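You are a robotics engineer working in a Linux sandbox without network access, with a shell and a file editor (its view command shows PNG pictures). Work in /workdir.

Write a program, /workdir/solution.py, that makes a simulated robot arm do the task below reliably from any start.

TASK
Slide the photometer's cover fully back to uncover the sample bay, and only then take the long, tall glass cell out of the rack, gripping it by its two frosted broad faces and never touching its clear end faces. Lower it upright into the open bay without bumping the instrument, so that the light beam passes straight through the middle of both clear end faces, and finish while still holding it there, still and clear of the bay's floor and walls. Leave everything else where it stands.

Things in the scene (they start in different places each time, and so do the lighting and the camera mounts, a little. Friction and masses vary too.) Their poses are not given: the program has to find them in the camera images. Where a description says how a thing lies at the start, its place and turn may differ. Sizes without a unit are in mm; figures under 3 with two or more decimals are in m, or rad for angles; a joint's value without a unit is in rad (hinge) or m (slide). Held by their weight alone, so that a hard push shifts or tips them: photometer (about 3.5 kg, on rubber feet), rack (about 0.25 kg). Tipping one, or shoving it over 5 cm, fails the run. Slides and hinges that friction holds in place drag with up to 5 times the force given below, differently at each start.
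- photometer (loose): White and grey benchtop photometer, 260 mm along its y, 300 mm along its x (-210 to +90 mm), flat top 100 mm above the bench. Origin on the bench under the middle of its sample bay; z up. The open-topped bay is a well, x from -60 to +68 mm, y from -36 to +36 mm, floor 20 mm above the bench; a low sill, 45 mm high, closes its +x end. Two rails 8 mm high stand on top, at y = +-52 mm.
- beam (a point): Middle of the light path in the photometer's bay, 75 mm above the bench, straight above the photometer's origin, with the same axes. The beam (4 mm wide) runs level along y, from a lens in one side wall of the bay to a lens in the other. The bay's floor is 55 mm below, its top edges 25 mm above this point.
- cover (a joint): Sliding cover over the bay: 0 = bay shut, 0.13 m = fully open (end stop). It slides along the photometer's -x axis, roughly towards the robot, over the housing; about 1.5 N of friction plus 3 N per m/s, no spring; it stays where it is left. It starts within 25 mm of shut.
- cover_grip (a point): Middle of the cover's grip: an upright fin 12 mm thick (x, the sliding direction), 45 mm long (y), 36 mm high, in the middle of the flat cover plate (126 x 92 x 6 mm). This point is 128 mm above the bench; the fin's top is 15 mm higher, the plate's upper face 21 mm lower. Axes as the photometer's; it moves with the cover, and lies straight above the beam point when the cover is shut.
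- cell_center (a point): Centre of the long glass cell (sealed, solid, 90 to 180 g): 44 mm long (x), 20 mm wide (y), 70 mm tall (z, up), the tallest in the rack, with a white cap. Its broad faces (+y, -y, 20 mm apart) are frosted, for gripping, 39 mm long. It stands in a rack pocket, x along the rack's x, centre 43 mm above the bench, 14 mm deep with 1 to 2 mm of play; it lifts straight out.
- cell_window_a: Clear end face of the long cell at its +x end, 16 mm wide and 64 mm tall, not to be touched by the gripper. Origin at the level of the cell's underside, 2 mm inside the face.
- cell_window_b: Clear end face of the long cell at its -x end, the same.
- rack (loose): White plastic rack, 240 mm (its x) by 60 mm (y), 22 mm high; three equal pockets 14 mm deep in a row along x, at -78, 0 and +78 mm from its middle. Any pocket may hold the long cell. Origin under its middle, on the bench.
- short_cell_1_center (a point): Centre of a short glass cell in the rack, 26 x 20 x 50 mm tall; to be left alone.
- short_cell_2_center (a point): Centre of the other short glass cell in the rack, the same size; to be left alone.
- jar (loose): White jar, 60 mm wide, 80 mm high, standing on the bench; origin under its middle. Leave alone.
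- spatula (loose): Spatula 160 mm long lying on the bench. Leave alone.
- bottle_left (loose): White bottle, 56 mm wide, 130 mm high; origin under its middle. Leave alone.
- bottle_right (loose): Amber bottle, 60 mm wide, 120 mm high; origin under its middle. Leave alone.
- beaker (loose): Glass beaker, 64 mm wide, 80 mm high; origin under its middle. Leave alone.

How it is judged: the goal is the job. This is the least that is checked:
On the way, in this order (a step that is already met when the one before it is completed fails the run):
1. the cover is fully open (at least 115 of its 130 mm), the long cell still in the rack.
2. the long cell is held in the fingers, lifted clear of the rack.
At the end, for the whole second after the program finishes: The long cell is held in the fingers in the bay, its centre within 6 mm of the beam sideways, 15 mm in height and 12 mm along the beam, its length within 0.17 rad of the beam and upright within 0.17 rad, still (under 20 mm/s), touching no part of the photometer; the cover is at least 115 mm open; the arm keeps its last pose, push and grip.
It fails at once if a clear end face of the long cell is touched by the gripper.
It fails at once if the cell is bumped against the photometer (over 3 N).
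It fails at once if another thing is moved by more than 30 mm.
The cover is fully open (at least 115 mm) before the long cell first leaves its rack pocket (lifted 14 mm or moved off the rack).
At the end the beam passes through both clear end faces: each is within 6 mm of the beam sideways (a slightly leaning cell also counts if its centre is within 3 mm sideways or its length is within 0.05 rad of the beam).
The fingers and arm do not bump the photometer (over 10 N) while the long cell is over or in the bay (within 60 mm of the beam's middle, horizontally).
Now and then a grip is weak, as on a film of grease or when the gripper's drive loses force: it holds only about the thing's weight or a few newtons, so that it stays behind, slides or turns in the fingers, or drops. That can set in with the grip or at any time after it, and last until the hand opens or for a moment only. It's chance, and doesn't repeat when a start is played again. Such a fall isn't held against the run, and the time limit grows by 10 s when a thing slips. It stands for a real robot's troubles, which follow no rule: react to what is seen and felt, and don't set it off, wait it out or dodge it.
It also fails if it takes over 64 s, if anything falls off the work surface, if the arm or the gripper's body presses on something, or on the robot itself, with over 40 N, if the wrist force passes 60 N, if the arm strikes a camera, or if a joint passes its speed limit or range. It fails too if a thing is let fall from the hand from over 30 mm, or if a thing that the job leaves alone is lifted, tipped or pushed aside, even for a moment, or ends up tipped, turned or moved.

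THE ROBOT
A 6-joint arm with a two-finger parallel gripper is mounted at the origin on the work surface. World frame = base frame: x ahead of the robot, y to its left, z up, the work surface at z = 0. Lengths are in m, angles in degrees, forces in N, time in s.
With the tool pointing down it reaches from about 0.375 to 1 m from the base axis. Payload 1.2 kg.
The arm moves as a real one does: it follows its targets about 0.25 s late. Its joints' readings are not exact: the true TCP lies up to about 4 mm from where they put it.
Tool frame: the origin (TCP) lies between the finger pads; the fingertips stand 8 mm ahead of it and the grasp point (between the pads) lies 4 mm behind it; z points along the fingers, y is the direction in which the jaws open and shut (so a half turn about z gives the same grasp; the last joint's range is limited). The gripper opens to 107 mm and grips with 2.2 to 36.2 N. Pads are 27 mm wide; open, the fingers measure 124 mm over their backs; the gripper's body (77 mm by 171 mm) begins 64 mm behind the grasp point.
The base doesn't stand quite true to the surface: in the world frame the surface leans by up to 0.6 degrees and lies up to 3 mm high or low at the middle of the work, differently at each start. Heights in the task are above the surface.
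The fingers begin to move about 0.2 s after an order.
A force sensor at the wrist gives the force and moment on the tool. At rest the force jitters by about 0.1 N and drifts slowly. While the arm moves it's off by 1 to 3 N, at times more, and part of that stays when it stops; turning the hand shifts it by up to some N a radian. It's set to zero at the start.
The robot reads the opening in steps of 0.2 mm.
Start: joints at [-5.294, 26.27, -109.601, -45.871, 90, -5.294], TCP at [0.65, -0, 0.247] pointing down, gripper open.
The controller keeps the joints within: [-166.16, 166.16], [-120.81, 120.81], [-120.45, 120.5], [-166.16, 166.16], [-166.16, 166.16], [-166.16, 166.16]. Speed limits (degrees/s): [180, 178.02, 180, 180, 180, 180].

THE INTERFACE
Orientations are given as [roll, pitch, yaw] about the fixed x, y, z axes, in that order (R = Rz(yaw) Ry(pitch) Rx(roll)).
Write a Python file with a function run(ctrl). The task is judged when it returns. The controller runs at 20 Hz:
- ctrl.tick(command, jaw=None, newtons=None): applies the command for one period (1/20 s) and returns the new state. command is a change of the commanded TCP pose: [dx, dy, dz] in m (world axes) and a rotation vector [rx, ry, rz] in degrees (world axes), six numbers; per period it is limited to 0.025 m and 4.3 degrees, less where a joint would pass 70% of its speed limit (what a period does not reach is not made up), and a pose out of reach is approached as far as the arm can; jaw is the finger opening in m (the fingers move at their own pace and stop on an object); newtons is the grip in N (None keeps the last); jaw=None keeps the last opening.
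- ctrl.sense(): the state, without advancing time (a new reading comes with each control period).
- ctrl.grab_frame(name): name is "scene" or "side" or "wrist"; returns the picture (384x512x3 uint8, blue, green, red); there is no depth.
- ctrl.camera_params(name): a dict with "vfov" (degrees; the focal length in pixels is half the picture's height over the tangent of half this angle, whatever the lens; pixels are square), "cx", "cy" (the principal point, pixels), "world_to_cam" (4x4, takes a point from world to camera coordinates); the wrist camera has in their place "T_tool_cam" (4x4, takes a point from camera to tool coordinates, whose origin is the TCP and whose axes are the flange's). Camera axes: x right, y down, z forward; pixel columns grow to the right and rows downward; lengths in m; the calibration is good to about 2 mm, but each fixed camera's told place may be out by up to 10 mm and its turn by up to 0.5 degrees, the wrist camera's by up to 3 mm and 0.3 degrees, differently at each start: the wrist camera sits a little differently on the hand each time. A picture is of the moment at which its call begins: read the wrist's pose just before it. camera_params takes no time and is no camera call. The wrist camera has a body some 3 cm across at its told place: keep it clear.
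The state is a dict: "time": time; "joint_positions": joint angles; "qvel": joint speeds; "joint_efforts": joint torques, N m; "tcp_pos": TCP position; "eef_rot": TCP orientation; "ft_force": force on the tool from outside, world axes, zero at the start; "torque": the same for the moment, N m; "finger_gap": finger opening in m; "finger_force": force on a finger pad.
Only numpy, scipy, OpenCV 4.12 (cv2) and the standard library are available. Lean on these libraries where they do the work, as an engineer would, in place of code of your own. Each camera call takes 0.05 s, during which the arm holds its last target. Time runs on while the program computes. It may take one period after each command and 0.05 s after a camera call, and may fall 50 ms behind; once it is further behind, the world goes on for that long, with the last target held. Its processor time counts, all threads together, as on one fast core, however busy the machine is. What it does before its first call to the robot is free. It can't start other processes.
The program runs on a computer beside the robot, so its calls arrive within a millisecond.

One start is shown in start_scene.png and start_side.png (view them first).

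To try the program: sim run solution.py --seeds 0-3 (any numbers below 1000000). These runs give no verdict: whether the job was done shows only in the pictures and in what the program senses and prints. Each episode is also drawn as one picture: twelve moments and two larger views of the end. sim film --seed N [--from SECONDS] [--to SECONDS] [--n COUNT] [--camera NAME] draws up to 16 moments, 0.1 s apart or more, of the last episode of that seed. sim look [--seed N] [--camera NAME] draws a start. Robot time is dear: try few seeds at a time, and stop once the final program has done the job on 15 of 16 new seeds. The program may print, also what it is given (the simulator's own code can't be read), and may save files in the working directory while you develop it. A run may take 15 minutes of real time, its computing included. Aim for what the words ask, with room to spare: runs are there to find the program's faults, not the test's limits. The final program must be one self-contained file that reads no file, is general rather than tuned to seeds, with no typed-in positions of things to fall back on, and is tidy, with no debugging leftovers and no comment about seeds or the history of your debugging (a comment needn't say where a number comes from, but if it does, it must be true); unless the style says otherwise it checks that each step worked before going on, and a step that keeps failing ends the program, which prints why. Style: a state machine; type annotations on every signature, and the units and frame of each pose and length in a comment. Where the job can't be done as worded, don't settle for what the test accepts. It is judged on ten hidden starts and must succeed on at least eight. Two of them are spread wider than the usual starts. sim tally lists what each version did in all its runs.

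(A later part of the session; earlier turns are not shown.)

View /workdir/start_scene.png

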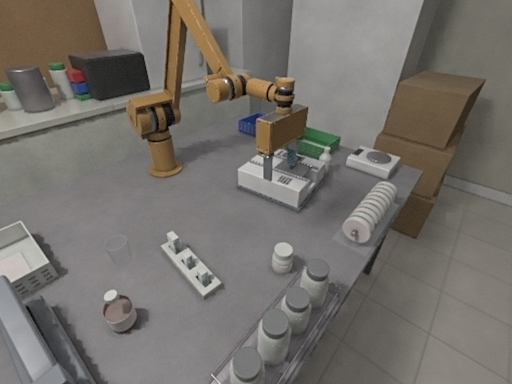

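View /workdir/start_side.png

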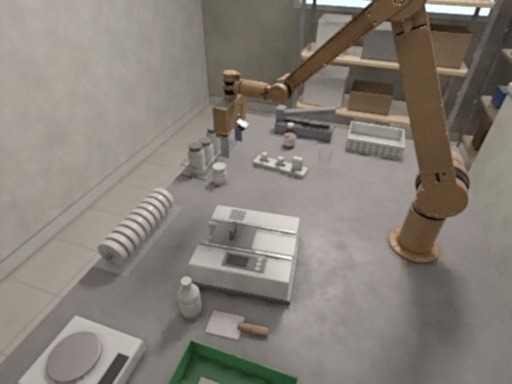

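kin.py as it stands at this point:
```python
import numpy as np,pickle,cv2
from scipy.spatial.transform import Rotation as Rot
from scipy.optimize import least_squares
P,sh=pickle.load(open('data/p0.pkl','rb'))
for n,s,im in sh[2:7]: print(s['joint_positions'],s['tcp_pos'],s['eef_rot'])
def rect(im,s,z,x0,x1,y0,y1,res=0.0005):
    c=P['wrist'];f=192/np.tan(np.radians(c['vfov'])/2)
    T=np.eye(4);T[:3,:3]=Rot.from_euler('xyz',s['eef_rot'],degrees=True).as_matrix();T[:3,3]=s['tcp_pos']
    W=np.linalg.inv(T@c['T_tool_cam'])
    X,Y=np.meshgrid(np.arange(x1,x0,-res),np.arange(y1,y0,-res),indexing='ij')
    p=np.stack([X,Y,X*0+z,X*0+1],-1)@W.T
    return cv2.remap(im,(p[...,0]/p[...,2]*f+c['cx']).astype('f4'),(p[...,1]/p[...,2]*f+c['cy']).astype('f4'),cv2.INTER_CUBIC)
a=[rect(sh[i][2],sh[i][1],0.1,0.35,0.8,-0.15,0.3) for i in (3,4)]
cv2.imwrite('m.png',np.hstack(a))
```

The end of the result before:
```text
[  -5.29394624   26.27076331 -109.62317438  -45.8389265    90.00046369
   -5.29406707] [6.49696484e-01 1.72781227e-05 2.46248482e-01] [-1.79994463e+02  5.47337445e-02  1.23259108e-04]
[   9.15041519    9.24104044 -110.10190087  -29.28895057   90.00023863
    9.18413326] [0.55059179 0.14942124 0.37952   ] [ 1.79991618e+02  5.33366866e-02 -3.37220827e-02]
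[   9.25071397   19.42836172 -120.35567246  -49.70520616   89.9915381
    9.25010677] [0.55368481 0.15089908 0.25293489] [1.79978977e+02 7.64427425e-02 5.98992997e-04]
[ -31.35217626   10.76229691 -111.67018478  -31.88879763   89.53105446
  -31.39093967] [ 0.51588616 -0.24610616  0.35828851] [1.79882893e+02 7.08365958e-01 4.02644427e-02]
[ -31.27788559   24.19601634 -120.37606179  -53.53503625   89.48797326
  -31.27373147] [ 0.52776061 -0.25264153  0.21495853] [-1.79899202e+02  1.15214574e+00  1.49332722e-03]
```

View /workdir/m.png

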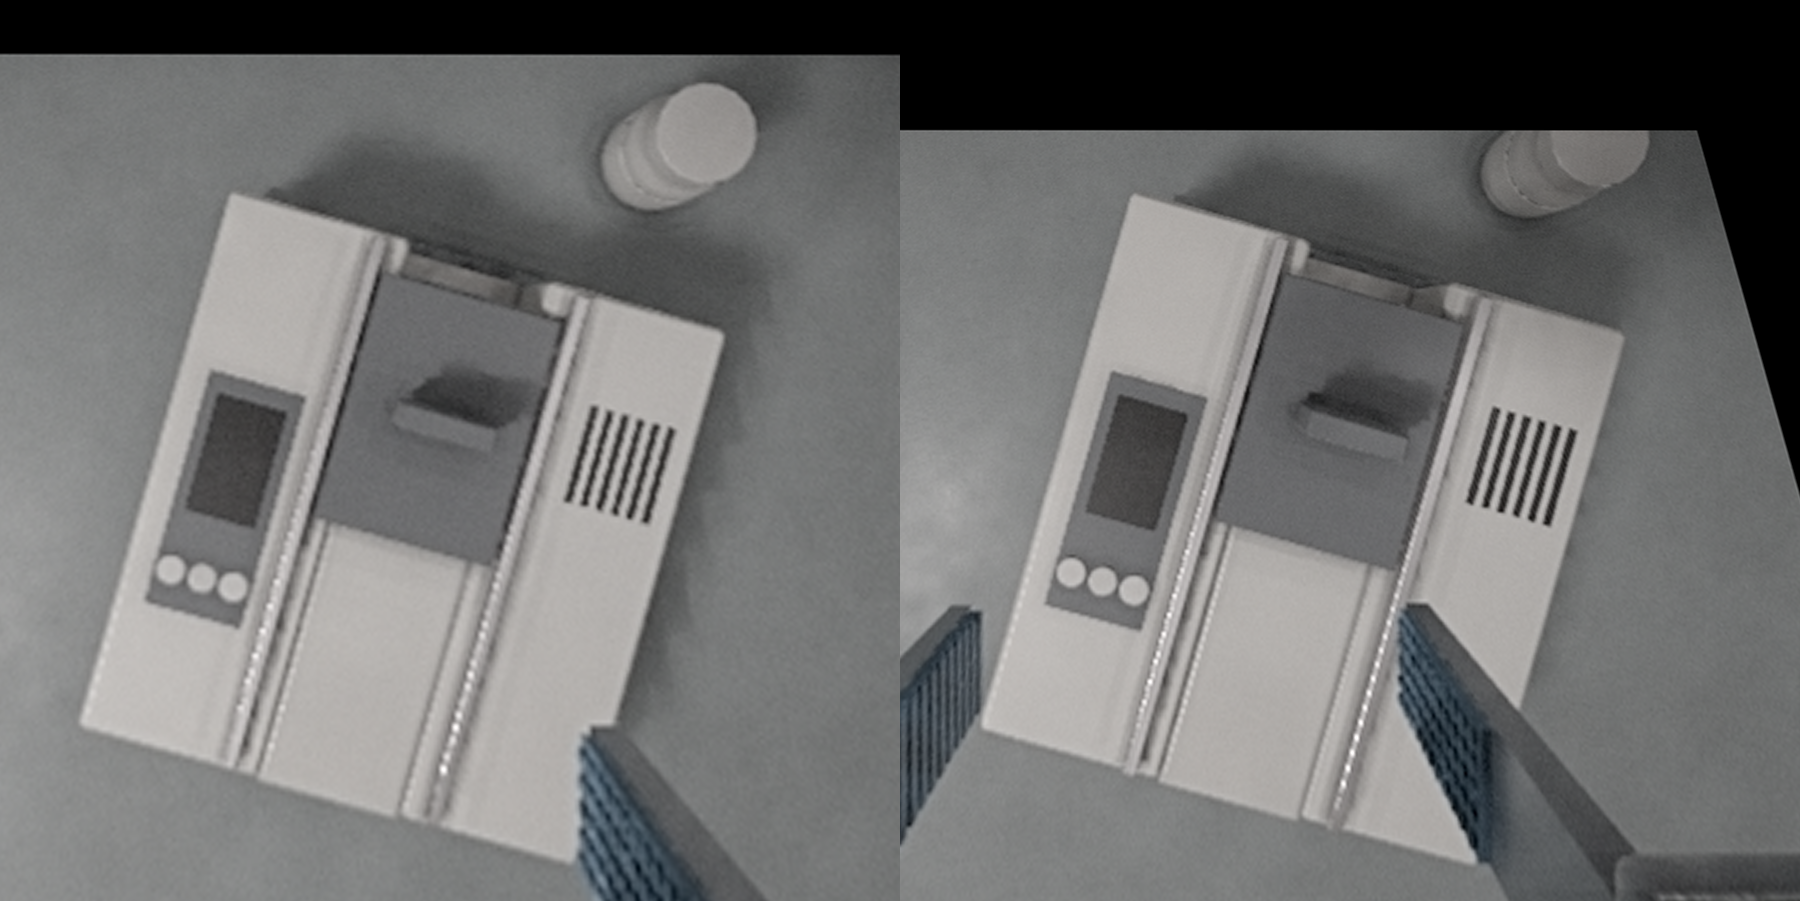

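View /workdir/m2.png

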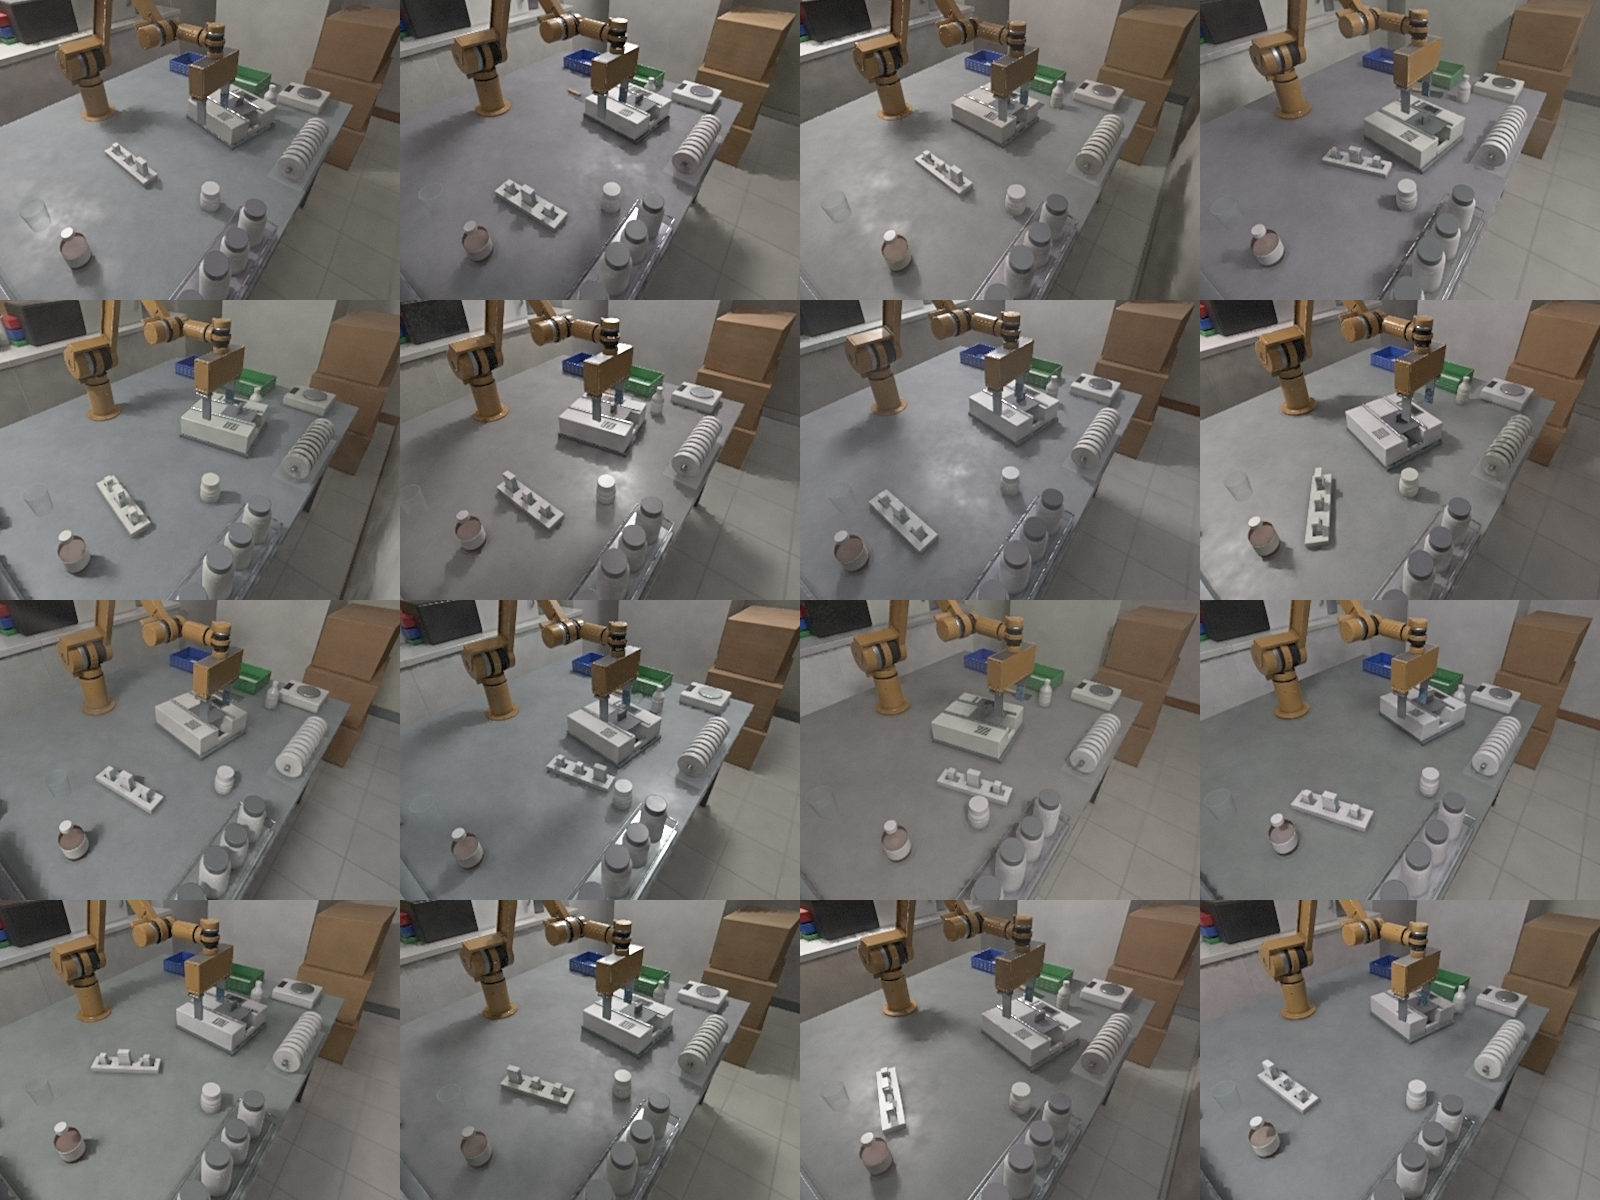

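```bash
cd /workdir; cat > probe.py <<'E'
import numpy as np, cv2, pickle, time, os
from scipy.spatial.transform import Rotation as Rot
def run(ctrl):
    np.set_printoptions(precision=4,suppress=True)
    s=ctrl.sense()
    P={n:ctrl.camera_params(n) for n in ['scene','side','wrist']}
    shots=[];log=[]
    def shot(n):
        s=ctrl.sense(); shots.append((n,s,ctrl.grab_frame(n)))
    for n in P: shot(n)
    p=np.array(s['tcp_pos']);R=Rot.from_euler('xyz',s['eef_rot'],degrees=True);R0=R
    def go(t,Rt):
        nonlocal p,R
        d=np.array(t)-p; rv=(Rt*R.inv()).as_rotvec(degrees=True)
        n=int(max(np.linalg.norm(d)/0.012,np.linalg.norm(rv)/2.5,1))+1
        for i in range(n): log.append(ctrl.tick(list(d/n)+list(rv/n)))
        p=np.array(t);R=Rt
        for i in range(12): s=ctrl.tick([0]*6);log.append(s)
        print(s['time'],t,s['tcp_pos'],s['eef_rot'],s['joint_positions'],s['ft_force'])
    go((0.55,-0.08,0.42),R0);shot('wrist')
    go((0.65,-0.08,0.42),Rot.from_rotvec([30,20,0],degrees=True)*R0);shot('wrist');shot('scene');shot('side')
    go((0.6,0.1,0.35),Rot.from_rotvec([-20,25,60],degrees=True)*R0);shot('wrist');shot('scene');shot('side')
    k=len(os.listdir('/workdir/data'))
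    pickle.dump((P,shots,log),open(f'/workdir/data/p{k}.pkl','wb'))
E
sim run probe.py --seeds 6
cat > kin.py <<'E'
import numpy as np,pickle,cv2
from scipy.spatial.transform import Rotation as Rot
from scipy.optimize import least_squares
np.set_printoptions(precision=5,suppress=True)
P,sh,log=pickle.load(open('data/p1.pkl','rb'))
log=log+[s[1] for s in pickle.load(open('data/p0.pkl','rb'))[1]]
def R(a,d): return Rot.from_euler(a,d,degrees=True).as_matrix()
def fk(q,k,sg):
    h,a0,L1,L2,c,d,Lt,e1,e2,e3=k
    R1=R('z',q[0]);R2=R1@R('y',q[1]);R3=R2@R('y',-q[2]);R4=R3@R('y',q[3])
    R5=R4@R('z',sg*(q[4]-90));R6=R5@R('x',-q[5])
    p=R1@[a0,d,h]+R2@[e1,0,L1]+R3@[e2,0,L2]+R4@[e3,0,c]+R5@[Lt,0,0]
    return p,R6@np.array([[0,0,1],[0,-1,0],[1,0,0]])
for sg in(1,-1):
  e=[np.degrees(Rot.from_matrix(fk(s['joint_positions'],[0]*10,sg)[1].T@R('xyz',s['eef_rot'])).magnitude()) for s in log];print(sg,max(e))
  r=least_squares(lambda k:np.concatenate([fk(s['joint_positions'],k,sg)[0]-s['tcp_pos'] for s in log]),[.25,0,.5,.4,.15,.06,.2,0,0,0]);print(r.x,np.abs(r.fun).max())
im=[s[2] for s in sh]
cv2.imwrite('m.png',np.vstack([np.hstack(im[i:i+3]) for i in (1,4,7)]))
E
python3 kin.py
```

View /workdir/m.png

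```text
seed 6: ran (6.91 s, 0.06 s of it while the program computed)
  peaks (forces smoothed over 0.04 s; joint_speed as a share of its limit): {'wrist_N': 0.85, 'joint_speed': 0.34}
  printed:
    1.7 (0.55, -0.08, 0.42) [ 0.5508 -0.0796  0.4192] [-179.9773    0.087     0.0157] [ -14.4089    5.7231 -107.6164  -23.2496   90.0003  -14.4245] [-0.1481 -0.005  -0.2147]
    3.1 (0.65, -0.08, 0.42) [ 0.6496 -0.0799  0.4215] [-149.       18.9024    5.3235] [-18.8786  26.3529 -72.7554  20.6912 110.8504 -24.521 ] [-0.0214  0.35    0.4539]
    5.4 (0.6, 0.1, 0.35) [0.6006 0.0991 0.3508] [175.4419  30.1458  60.1044] [ 12.1225  20.4374 -96.3426  -9.0228  64.8419 -45.2173] [-1.1981 -0.5043 -0.1165]
seed 6 drawn, picture: /workdir/pics/film_2_6.png
1 run
1 90.43457495752193
[ 0.26358 -0.       0.5184   0.37915  0.15379  0.05996  0.20979  0.
  0.       0.     ] 2.7048252526640226e-11
-1 100.77415989610402
[ 0.23622  0.11594  0.4836   0.3041   0.02549  0.06005 -0.20601  0.08437
 -0.00206  0.37778] 0.01621036637037998
```

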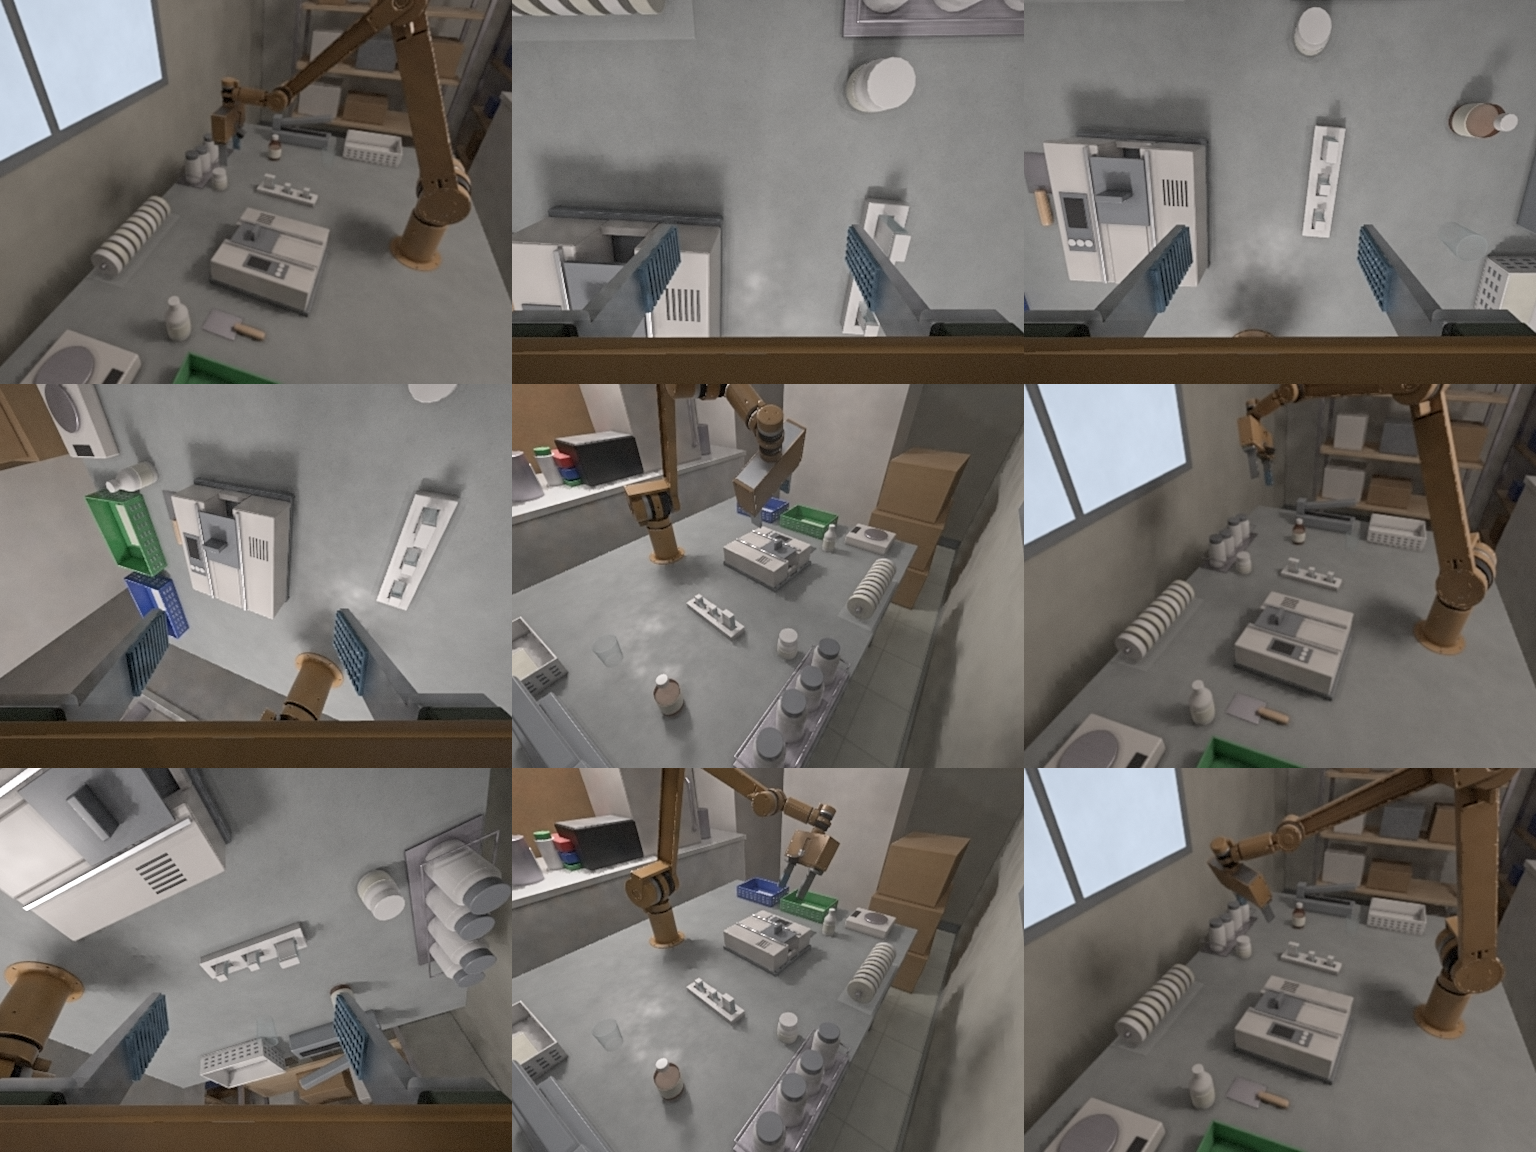

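```bash
cd /workdir; cat > probe.py <<'E'
import numpy as np, cv2, pickle, time, os
from scipy.spatial.transform import Rotation as Rot
def R(a,d): return Rot.from_euler(a,d,degrees=True).as_matrix()
def fk(q):
    h,L1,L2,c,d,Lt=.26358,.5184,.37915,.15379,.05996,.20979
    R1=R('z',q[0]);R2=R1@R('y',q[1]);R3=R2@R('y',-q[2]);R4=R3@R('y',q[3])
    R5=R4@R('z',(q[4]-90));R6=R5@R('x',q[5])
    p=R1@[0,d,h]+R2@[0,0,L1]+R3@[0,0,L2]+R4@[0,0,c]+R5@[Lt,0,0]
    return p,R6@np.array([[0,0,1],[0,-1,0],[1,0,0]])
def run(ctrl):
    np.set_printoptions(precision=3,suppress=True,linewidth=200)
    s=ctrl.sense()
    P={n:ctrl.camera_params(n) for n in ['scene','side','wrist']}
    shots=[];log=[]
    def shot(n):
        s=ctrl.sense(); shots.append((n,s,ctrl.grab_frame(n)))
    def go(q1,T,guard=False):
        q0=np.array(ctrl.sense()['joint_positions']);q1=np.array(q1,float)
        p,Rm=fk(q0);n=int(T*20)
        for i in range(1,n+1):
            u=(1-np.cos(np.pi*i/n))/2
            p2,R2=fk(q0+(q1-q0)*u)
            s=ctrl.tick(list(p2-p)+list(Rot.from_matrix(R2@Rm.T).as_rotvec(degrees=True)));log.append(s)
            p,Rm=p2,R2
            if i%8==0: print('  ',s['joint_positions'],s['joint_efforts'],s['ft_force'])
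        for i in range(12): s=ctrl.tick([0]*6);log.append(s)
        print(s['time'],q1,s['tcp_pos'],s['eef_rot'],s['joint_positions'],s['ft_force'])
    go([-5,15,-100,-25,90,-5],1)
    go([-5,25,-100,125,-90,-5],5);shot('scene');shot('side');shot('wrist')
    if abs(ctrl.sense()['joint_positions'][4]+90)<20:
        go([-5,35,-85,150,-90,-5],2);shot('scene');shot('side');shot('wrist')
        go([-5,40,-67,163,-90,-5],2);shot('scene');shot('side');shot('wrist')
    k=len(os.listdir('/workdir/data'))
    pickle.dump((P,shots,log),open(f'/workdir/data/p{k}.pkl','wb'))
if __name__=='__main__':
    log=pickle.load(open('data/p1.pkl','rb'))[2]
    print(max(np.degrees(Rot.from_matrix(fk(s['joint_positions'])[1].T@R('xyz',s['eef_rot'])).magnitude()) for s in log))
    for u in np.linspace(0,1,9): print(fk(np.array([-5,15,-100,-25,90,-5])*(1-u)+u*np.array([-5,25,-100,125,-90,-5]))[0])
    print(fk([-5,35,-85,150,-90,-5]),fk([-5,40,-67,163,-90,-5]))
E
python3 probe.py
```

```text
4.631358527588067e-14
[0.63441086 0.00468528 0.39429023]
[ 0.55942246 -0.06934391  0.35884494]
[ 0.5049908  -0.13290251  0.37042253]
[ 0.49281913 -0.1774881   0.39877406]
[ 0.51727778 -0.19565827  0.40968807]
[ 0.55057145 -0.18254077  0.38464539]
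[ 0.55985841 -0.13770281  0.33144399]
[ 0.52701997 -0.06650906  0.28010345]
[0.46039108 0.01991004 0.26620106]
(array([0.47533567, 0.01860255, 0.28886342]), array([[-1.00000000e+00, -1.19216367e-17, -1.14075782e-16],
       [ 1.19216367e-17,  1.00000000e+00, -1.10869840e-16],
       [ 1.06735001e-17, -1.21998665e-16, -1.00000000e+00]])) (array([0.54517738, 0.0124922 , 0.34005471]), array([[-1.00000000e+00,  1.95615113e-18, -1.48006091e-16],
       [ 1.18688275e-17,  1.00000000e+00, -1.18735592e-16],
       [-1.86979738e-17, -1.24568336e-16, -1.00000000e+00]]))
```

```bash
cd /workdir; sim run probe.py --seeds 6; python3 -c "
import pickle,cv2,numpy as np
P,sh,log=pickle.load(open('data/p2.pkl','rb'))
im=[s[2] for s in sh]
cv2.imwrite('m.png',np.vstack([np.hstack(im[i:i+3]) for i in range(0,len(im),3)]))"
```

View /workdir/m.png

```text
seed 6: ran (14.15 s)
  peaks (forces smoothed over 0.04 s; joint_speed as a share of its limit): {'wrist_N': 0.56, 'joint_speed': 0.31}
  printed:
       [  -5.291   25.233 -108.652  -43.723   90.      -5.275] [  1.269 -28.838  10.198  -1.664  -0.026   0.106] [ 0.153 -0.155 -0.502]
       [  -5.144   19.498 -103.839  -33.448   90.      -5.13 ] [  1.008 -20.502  10.152  -1.667  -0.024   0.1  ] [-0.976 -0.36   0.779]
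    1.6 [  -5.   15. -100.  -25.   90.   -5.] [0.635 0.005 0.394] [179.997  -0.041  -0.001] [ -5.003  15.039 -99.989 -25.07   90.     -5.002] [-0.266 -0.047  0.187]
       [ -5.     14.999 -99.962 -24.376  89.215  -5.001] [  1.011 -16.925  10.854  -1.618  -0.08    0.1  ] [ 0.237  0.069 -0.075]
       [ -5.     15.28  -99.959 -20.077  84.063  -5.001] [  0.984 -15.015  10.698  -1.512  -0.194   0.066] [-0.033  0.602 -1.242]
       [ -4.999  15.854 -99.958 -11.46   73.731  -5.001] [  0.97  -14.75   10.42   -1.349  -0.324   0.002] [-0.527 -0.936 -0.032]
       [ -5.     16.679 -99.957   1.014  58.769  -5.   ] [  1.036 -14.899  10.068  -1.055  -0.556  -0.03 ] [0.172 0.999 0.841]
       [ -5.     17.706 -99.956  16.55   40.111  -5.02 ] [  1.027 -14.933   9.462  -0.727  -0.587  -0.163] [-0.987 -0.649 -0.363]
       [ -4.999  18.858 -99.955  34.096  18.927  -5.127] [  1.022 -15.245   7.943  -0.342  -0.449  -0.101] [-1.531 -0.618 -0.184]
       [  -4.99    20.058 -100.081   52.546   -3.442   -5.334] [  1.066 -15.796   8.84   -0.047  -0.264   0.096] [-0.907 -0.075 -0.329]
       [ -4.986  21.37  -99.94   71.403 -25.603  -5.008] [  1.053 -15.522   8.426   0.372   0.055   0.08 ] [-0.273 -1.625  0.934]
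       [ -4.983  22.511 -99.935  88.548 -46.156  -4.988] [  1.021 -15.619   7.957   0.729   0.202   0.104] [-1.561 -2.135 -0.576]
       [ -4.98   23.487 -99.934 103.255 -63.806  -4.987] [  1.037 -15.604   7.367   1.142   0.155   0.136] [-0.981 -2.405  0.958]
       [ -4.979  24.241 -99.933 114.622 -77.447  -4.984] [  1.001 -15.621   6.877   1.427   0.053   0.125] [-0.737 -1.527 -0.06 ]
       [ -4.978  24.726 -99.932 121.94  -86.223  -4.984] [  1.004 -15.542   6.47    1.605  -0.048   0.112] [-1.085 -1.277  0.11 ]
    7.2 [  -5.   25. -100.  125.  -90.   -5.] [0.461 0.02  0.267] [-178.164   19.952 -179.677] [ -4.978  24.94  -99.932 125.095 -89.977  -4.981] [-0.637 -1.888 -0.077]
       [ -4.978  25.195 -99.59  125.781 -89.992  -4.978] [  0.935 -14.099   6.956   1.806  -0.06    0.109] [-0.535 -1.91   0.04 ]
       [ -4.978  26.88  -97.079 129.902 -89.994  -4.978] [  0.767 -15.036   6.928   1.901  -0.063   0.043] [-0.972 -1.908  0.295]
       [ -4.978  29.717 -92.881 136.879 -89.997  -4.979] [  0.437 -17.038   6.795   1.988  -0.087  -0.026] [-0.958 -1.861  0.399]
       [ -4.978  32.662 -88.531 144.117 -90.001  -4.978] [  0.143 -19.46    6.551   2.088  -0.081  -0.066] [-1.264 -1.544  0.041]
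       [ -4.978  34.55  -85.697 148.852 -90.003  -4.993] [ -0.844 -20.794   6.448   2.094  -0.11   -0.13 ] [-0.442 -1.849 -0.312]
    9.95 [ -5.  35. -85. 150. -90.  -5.] [0.475 0.019 0.289] [ 179.997    0.004 -180.   ] [ -4.999  34.985 -85.023 149.988 -90.003  -4.999] [-0.826 -1.978 -0.08 ]
       [ -5.     35.126 -84.534 150.352 -90.003  -4.999] [ -1.102 -19.127   7.071   2.168  -0.112  -0.091] [-0.952 -1.545  0.107]
       [ -5.     35.965 -81.543 152.505 -90.003  -4.999] [ -1.11  -19.743   7.192   2.203  -0.081  -0.082] [-0.818 -2.341  0.652]
       [ -5.     37.374 -76.484 156.154 -90.003  -4.999] [ -1.139 -20.945   7.244   2.183  -0.079  -0.094] [-1.156 -2.222 -0.018]
       [ -5.     38.831 -71.244 159.935 -90.003  -5.002] [ -1.15  -22.173   7.246   2.116  -0.097  -0.048] [-0.009 -1.949  0.044]
       [ -5.     39.78  -67.823 162.405 -90.003  -5.002] [ -1.131 -22.946   7.133   2.137  -0.01   -0.085] [-1.015 -1.92   0.283]
    12.7 [ -5.  40. -67. 163. -90.  -5.] [0.545 0.013 0.34 ] [ 179.996   -0.005 -179.998] [ -5.     39.999 -67.009 162.997 -90.003  -5.002] [-0.969 -1.954  0.073]
seed 6 drawn, picture: /workdir/pics/film_3_6.png
1 run
```

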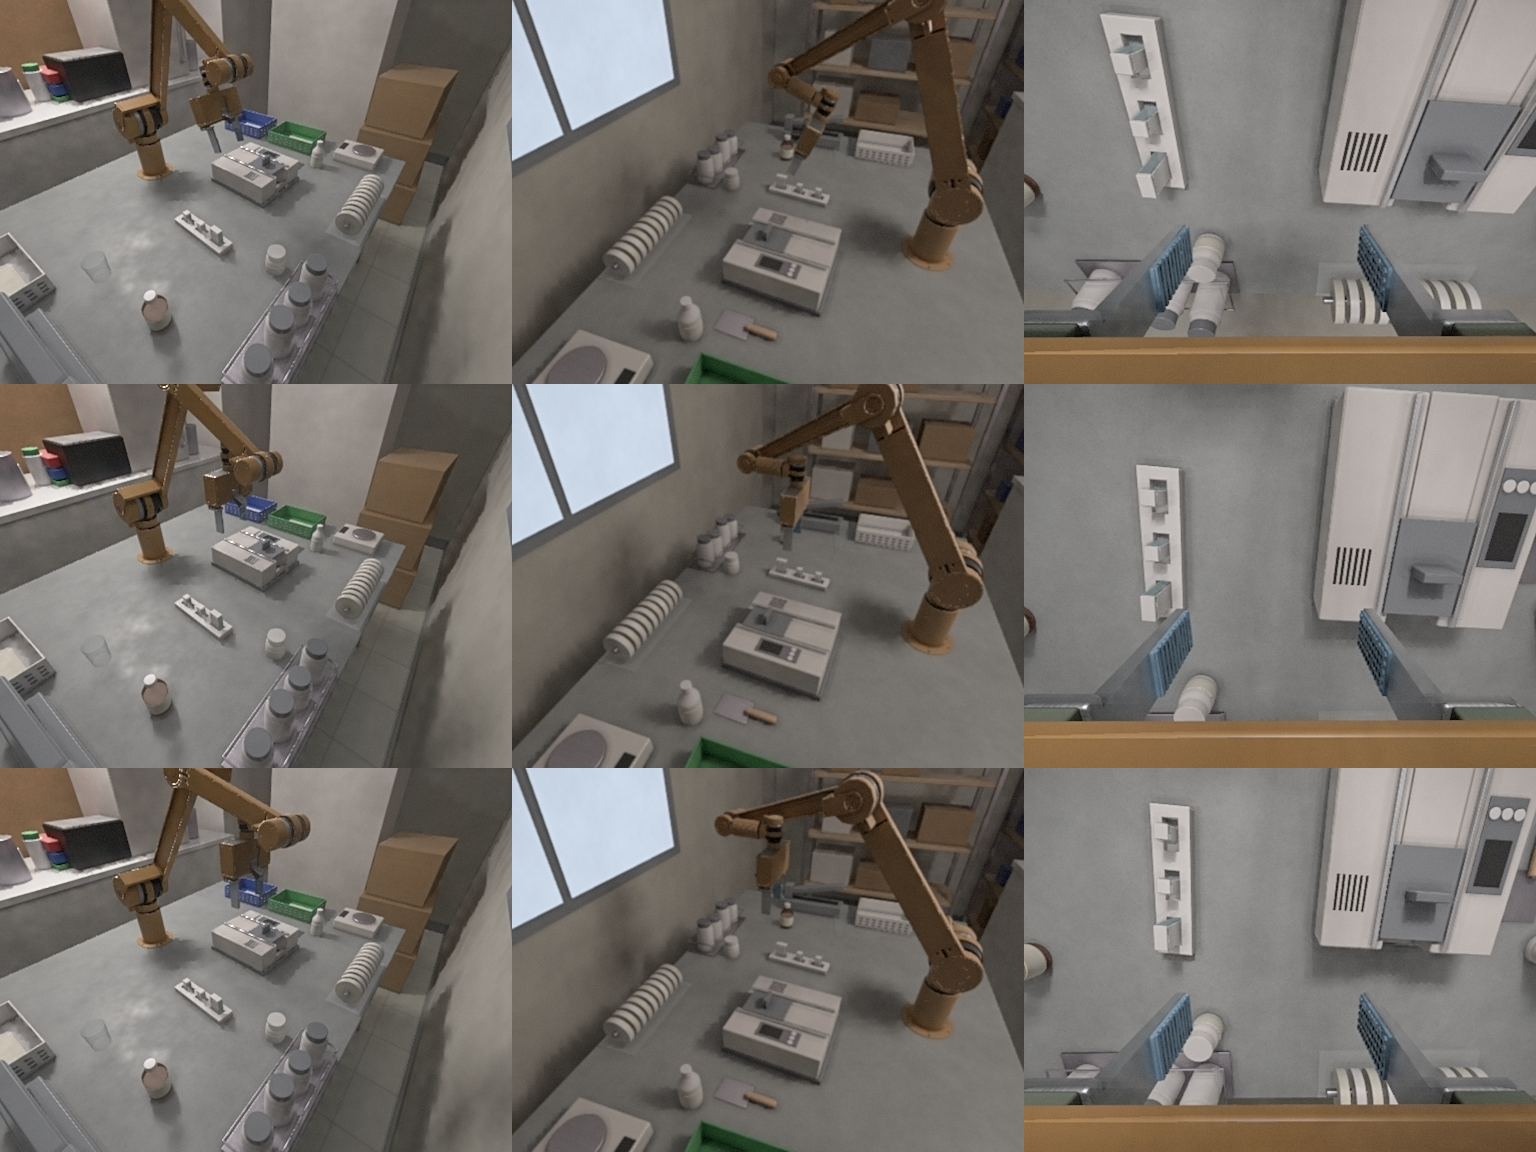

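```bash
cd /workdir; cat > util.py <<'E'
import numpy as np,pickle,cv2
from scipy.spatial.transform import Rotation as Rot
np.set_printoptions(precision=4,suppress=True,linewidth=200)
def rect(c,im,s,pose,z,x0,x1,y0,y1,res=0.00025,grid=0.01):
    f=192/np.tan(np.radians(c['vfov'])/2)
    T=np.eye(4);T[:3,:3]=Rot.from_euler('xyz',s['eef_rot'],degrees=True).as_matrix();T[:3,3]=s['tcp_pos']
    O=np.eye(4);O[:3,:3]=Rot.from_euler('z',pose[3]).as_matrix();O[:3,3]=pose[:3]
    W=np.linalg.inv(T@c['T_tool_cam'])@O
    X,Y=np.meshgrid(np.arange(x0,x1,res),np.arange(y1,y0,-res))
    p=np.stack([X,Y,X*0+z,X*0+1],-1)@W.T
    o=cv2.remap(im,(p[...,0]/p[...,2]*f+c['cx']).astype('f4'),(p[...,1]/p[...,2]*f+c['cy']).astype('f4'),cv2.INTER_CUBIC)
    return o
E
python3 -c "
from util import *
P,sh=pickle.load(open('data/p0.pkl','rb'))
yaw=-np.arctan2(137+151,492+530)
m=np.array([0.8-262.5*.0005,0.3-478*.0005]);o=m-0.068*np.array([np.cos(yaw),np.sin(yaw)]);print(o,np.degrees(yaw))
cv2.imwrite('m.png',rect(P['wrist'],sh[4][2],sh[4][1],[*o,0,yaw],0.1,-.225,.1,-.15,.15))
cv2.imwrite('m2.png',np.hstack([cv2.resize(sh[6][2][90:310,220:350],None,fx=5,fy=5,interpolation=cv2.INTER_CUBIC),cv2.resize(sh[6][2][164:384,60:200],None,fx=5,fy=5,interpolation=cv2.INTER_CUBIC)]))
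"
```

View /workdir/m.png

View /workdir/m2.png

```text
[0.6033 0.0794] -15.737857115672286
```

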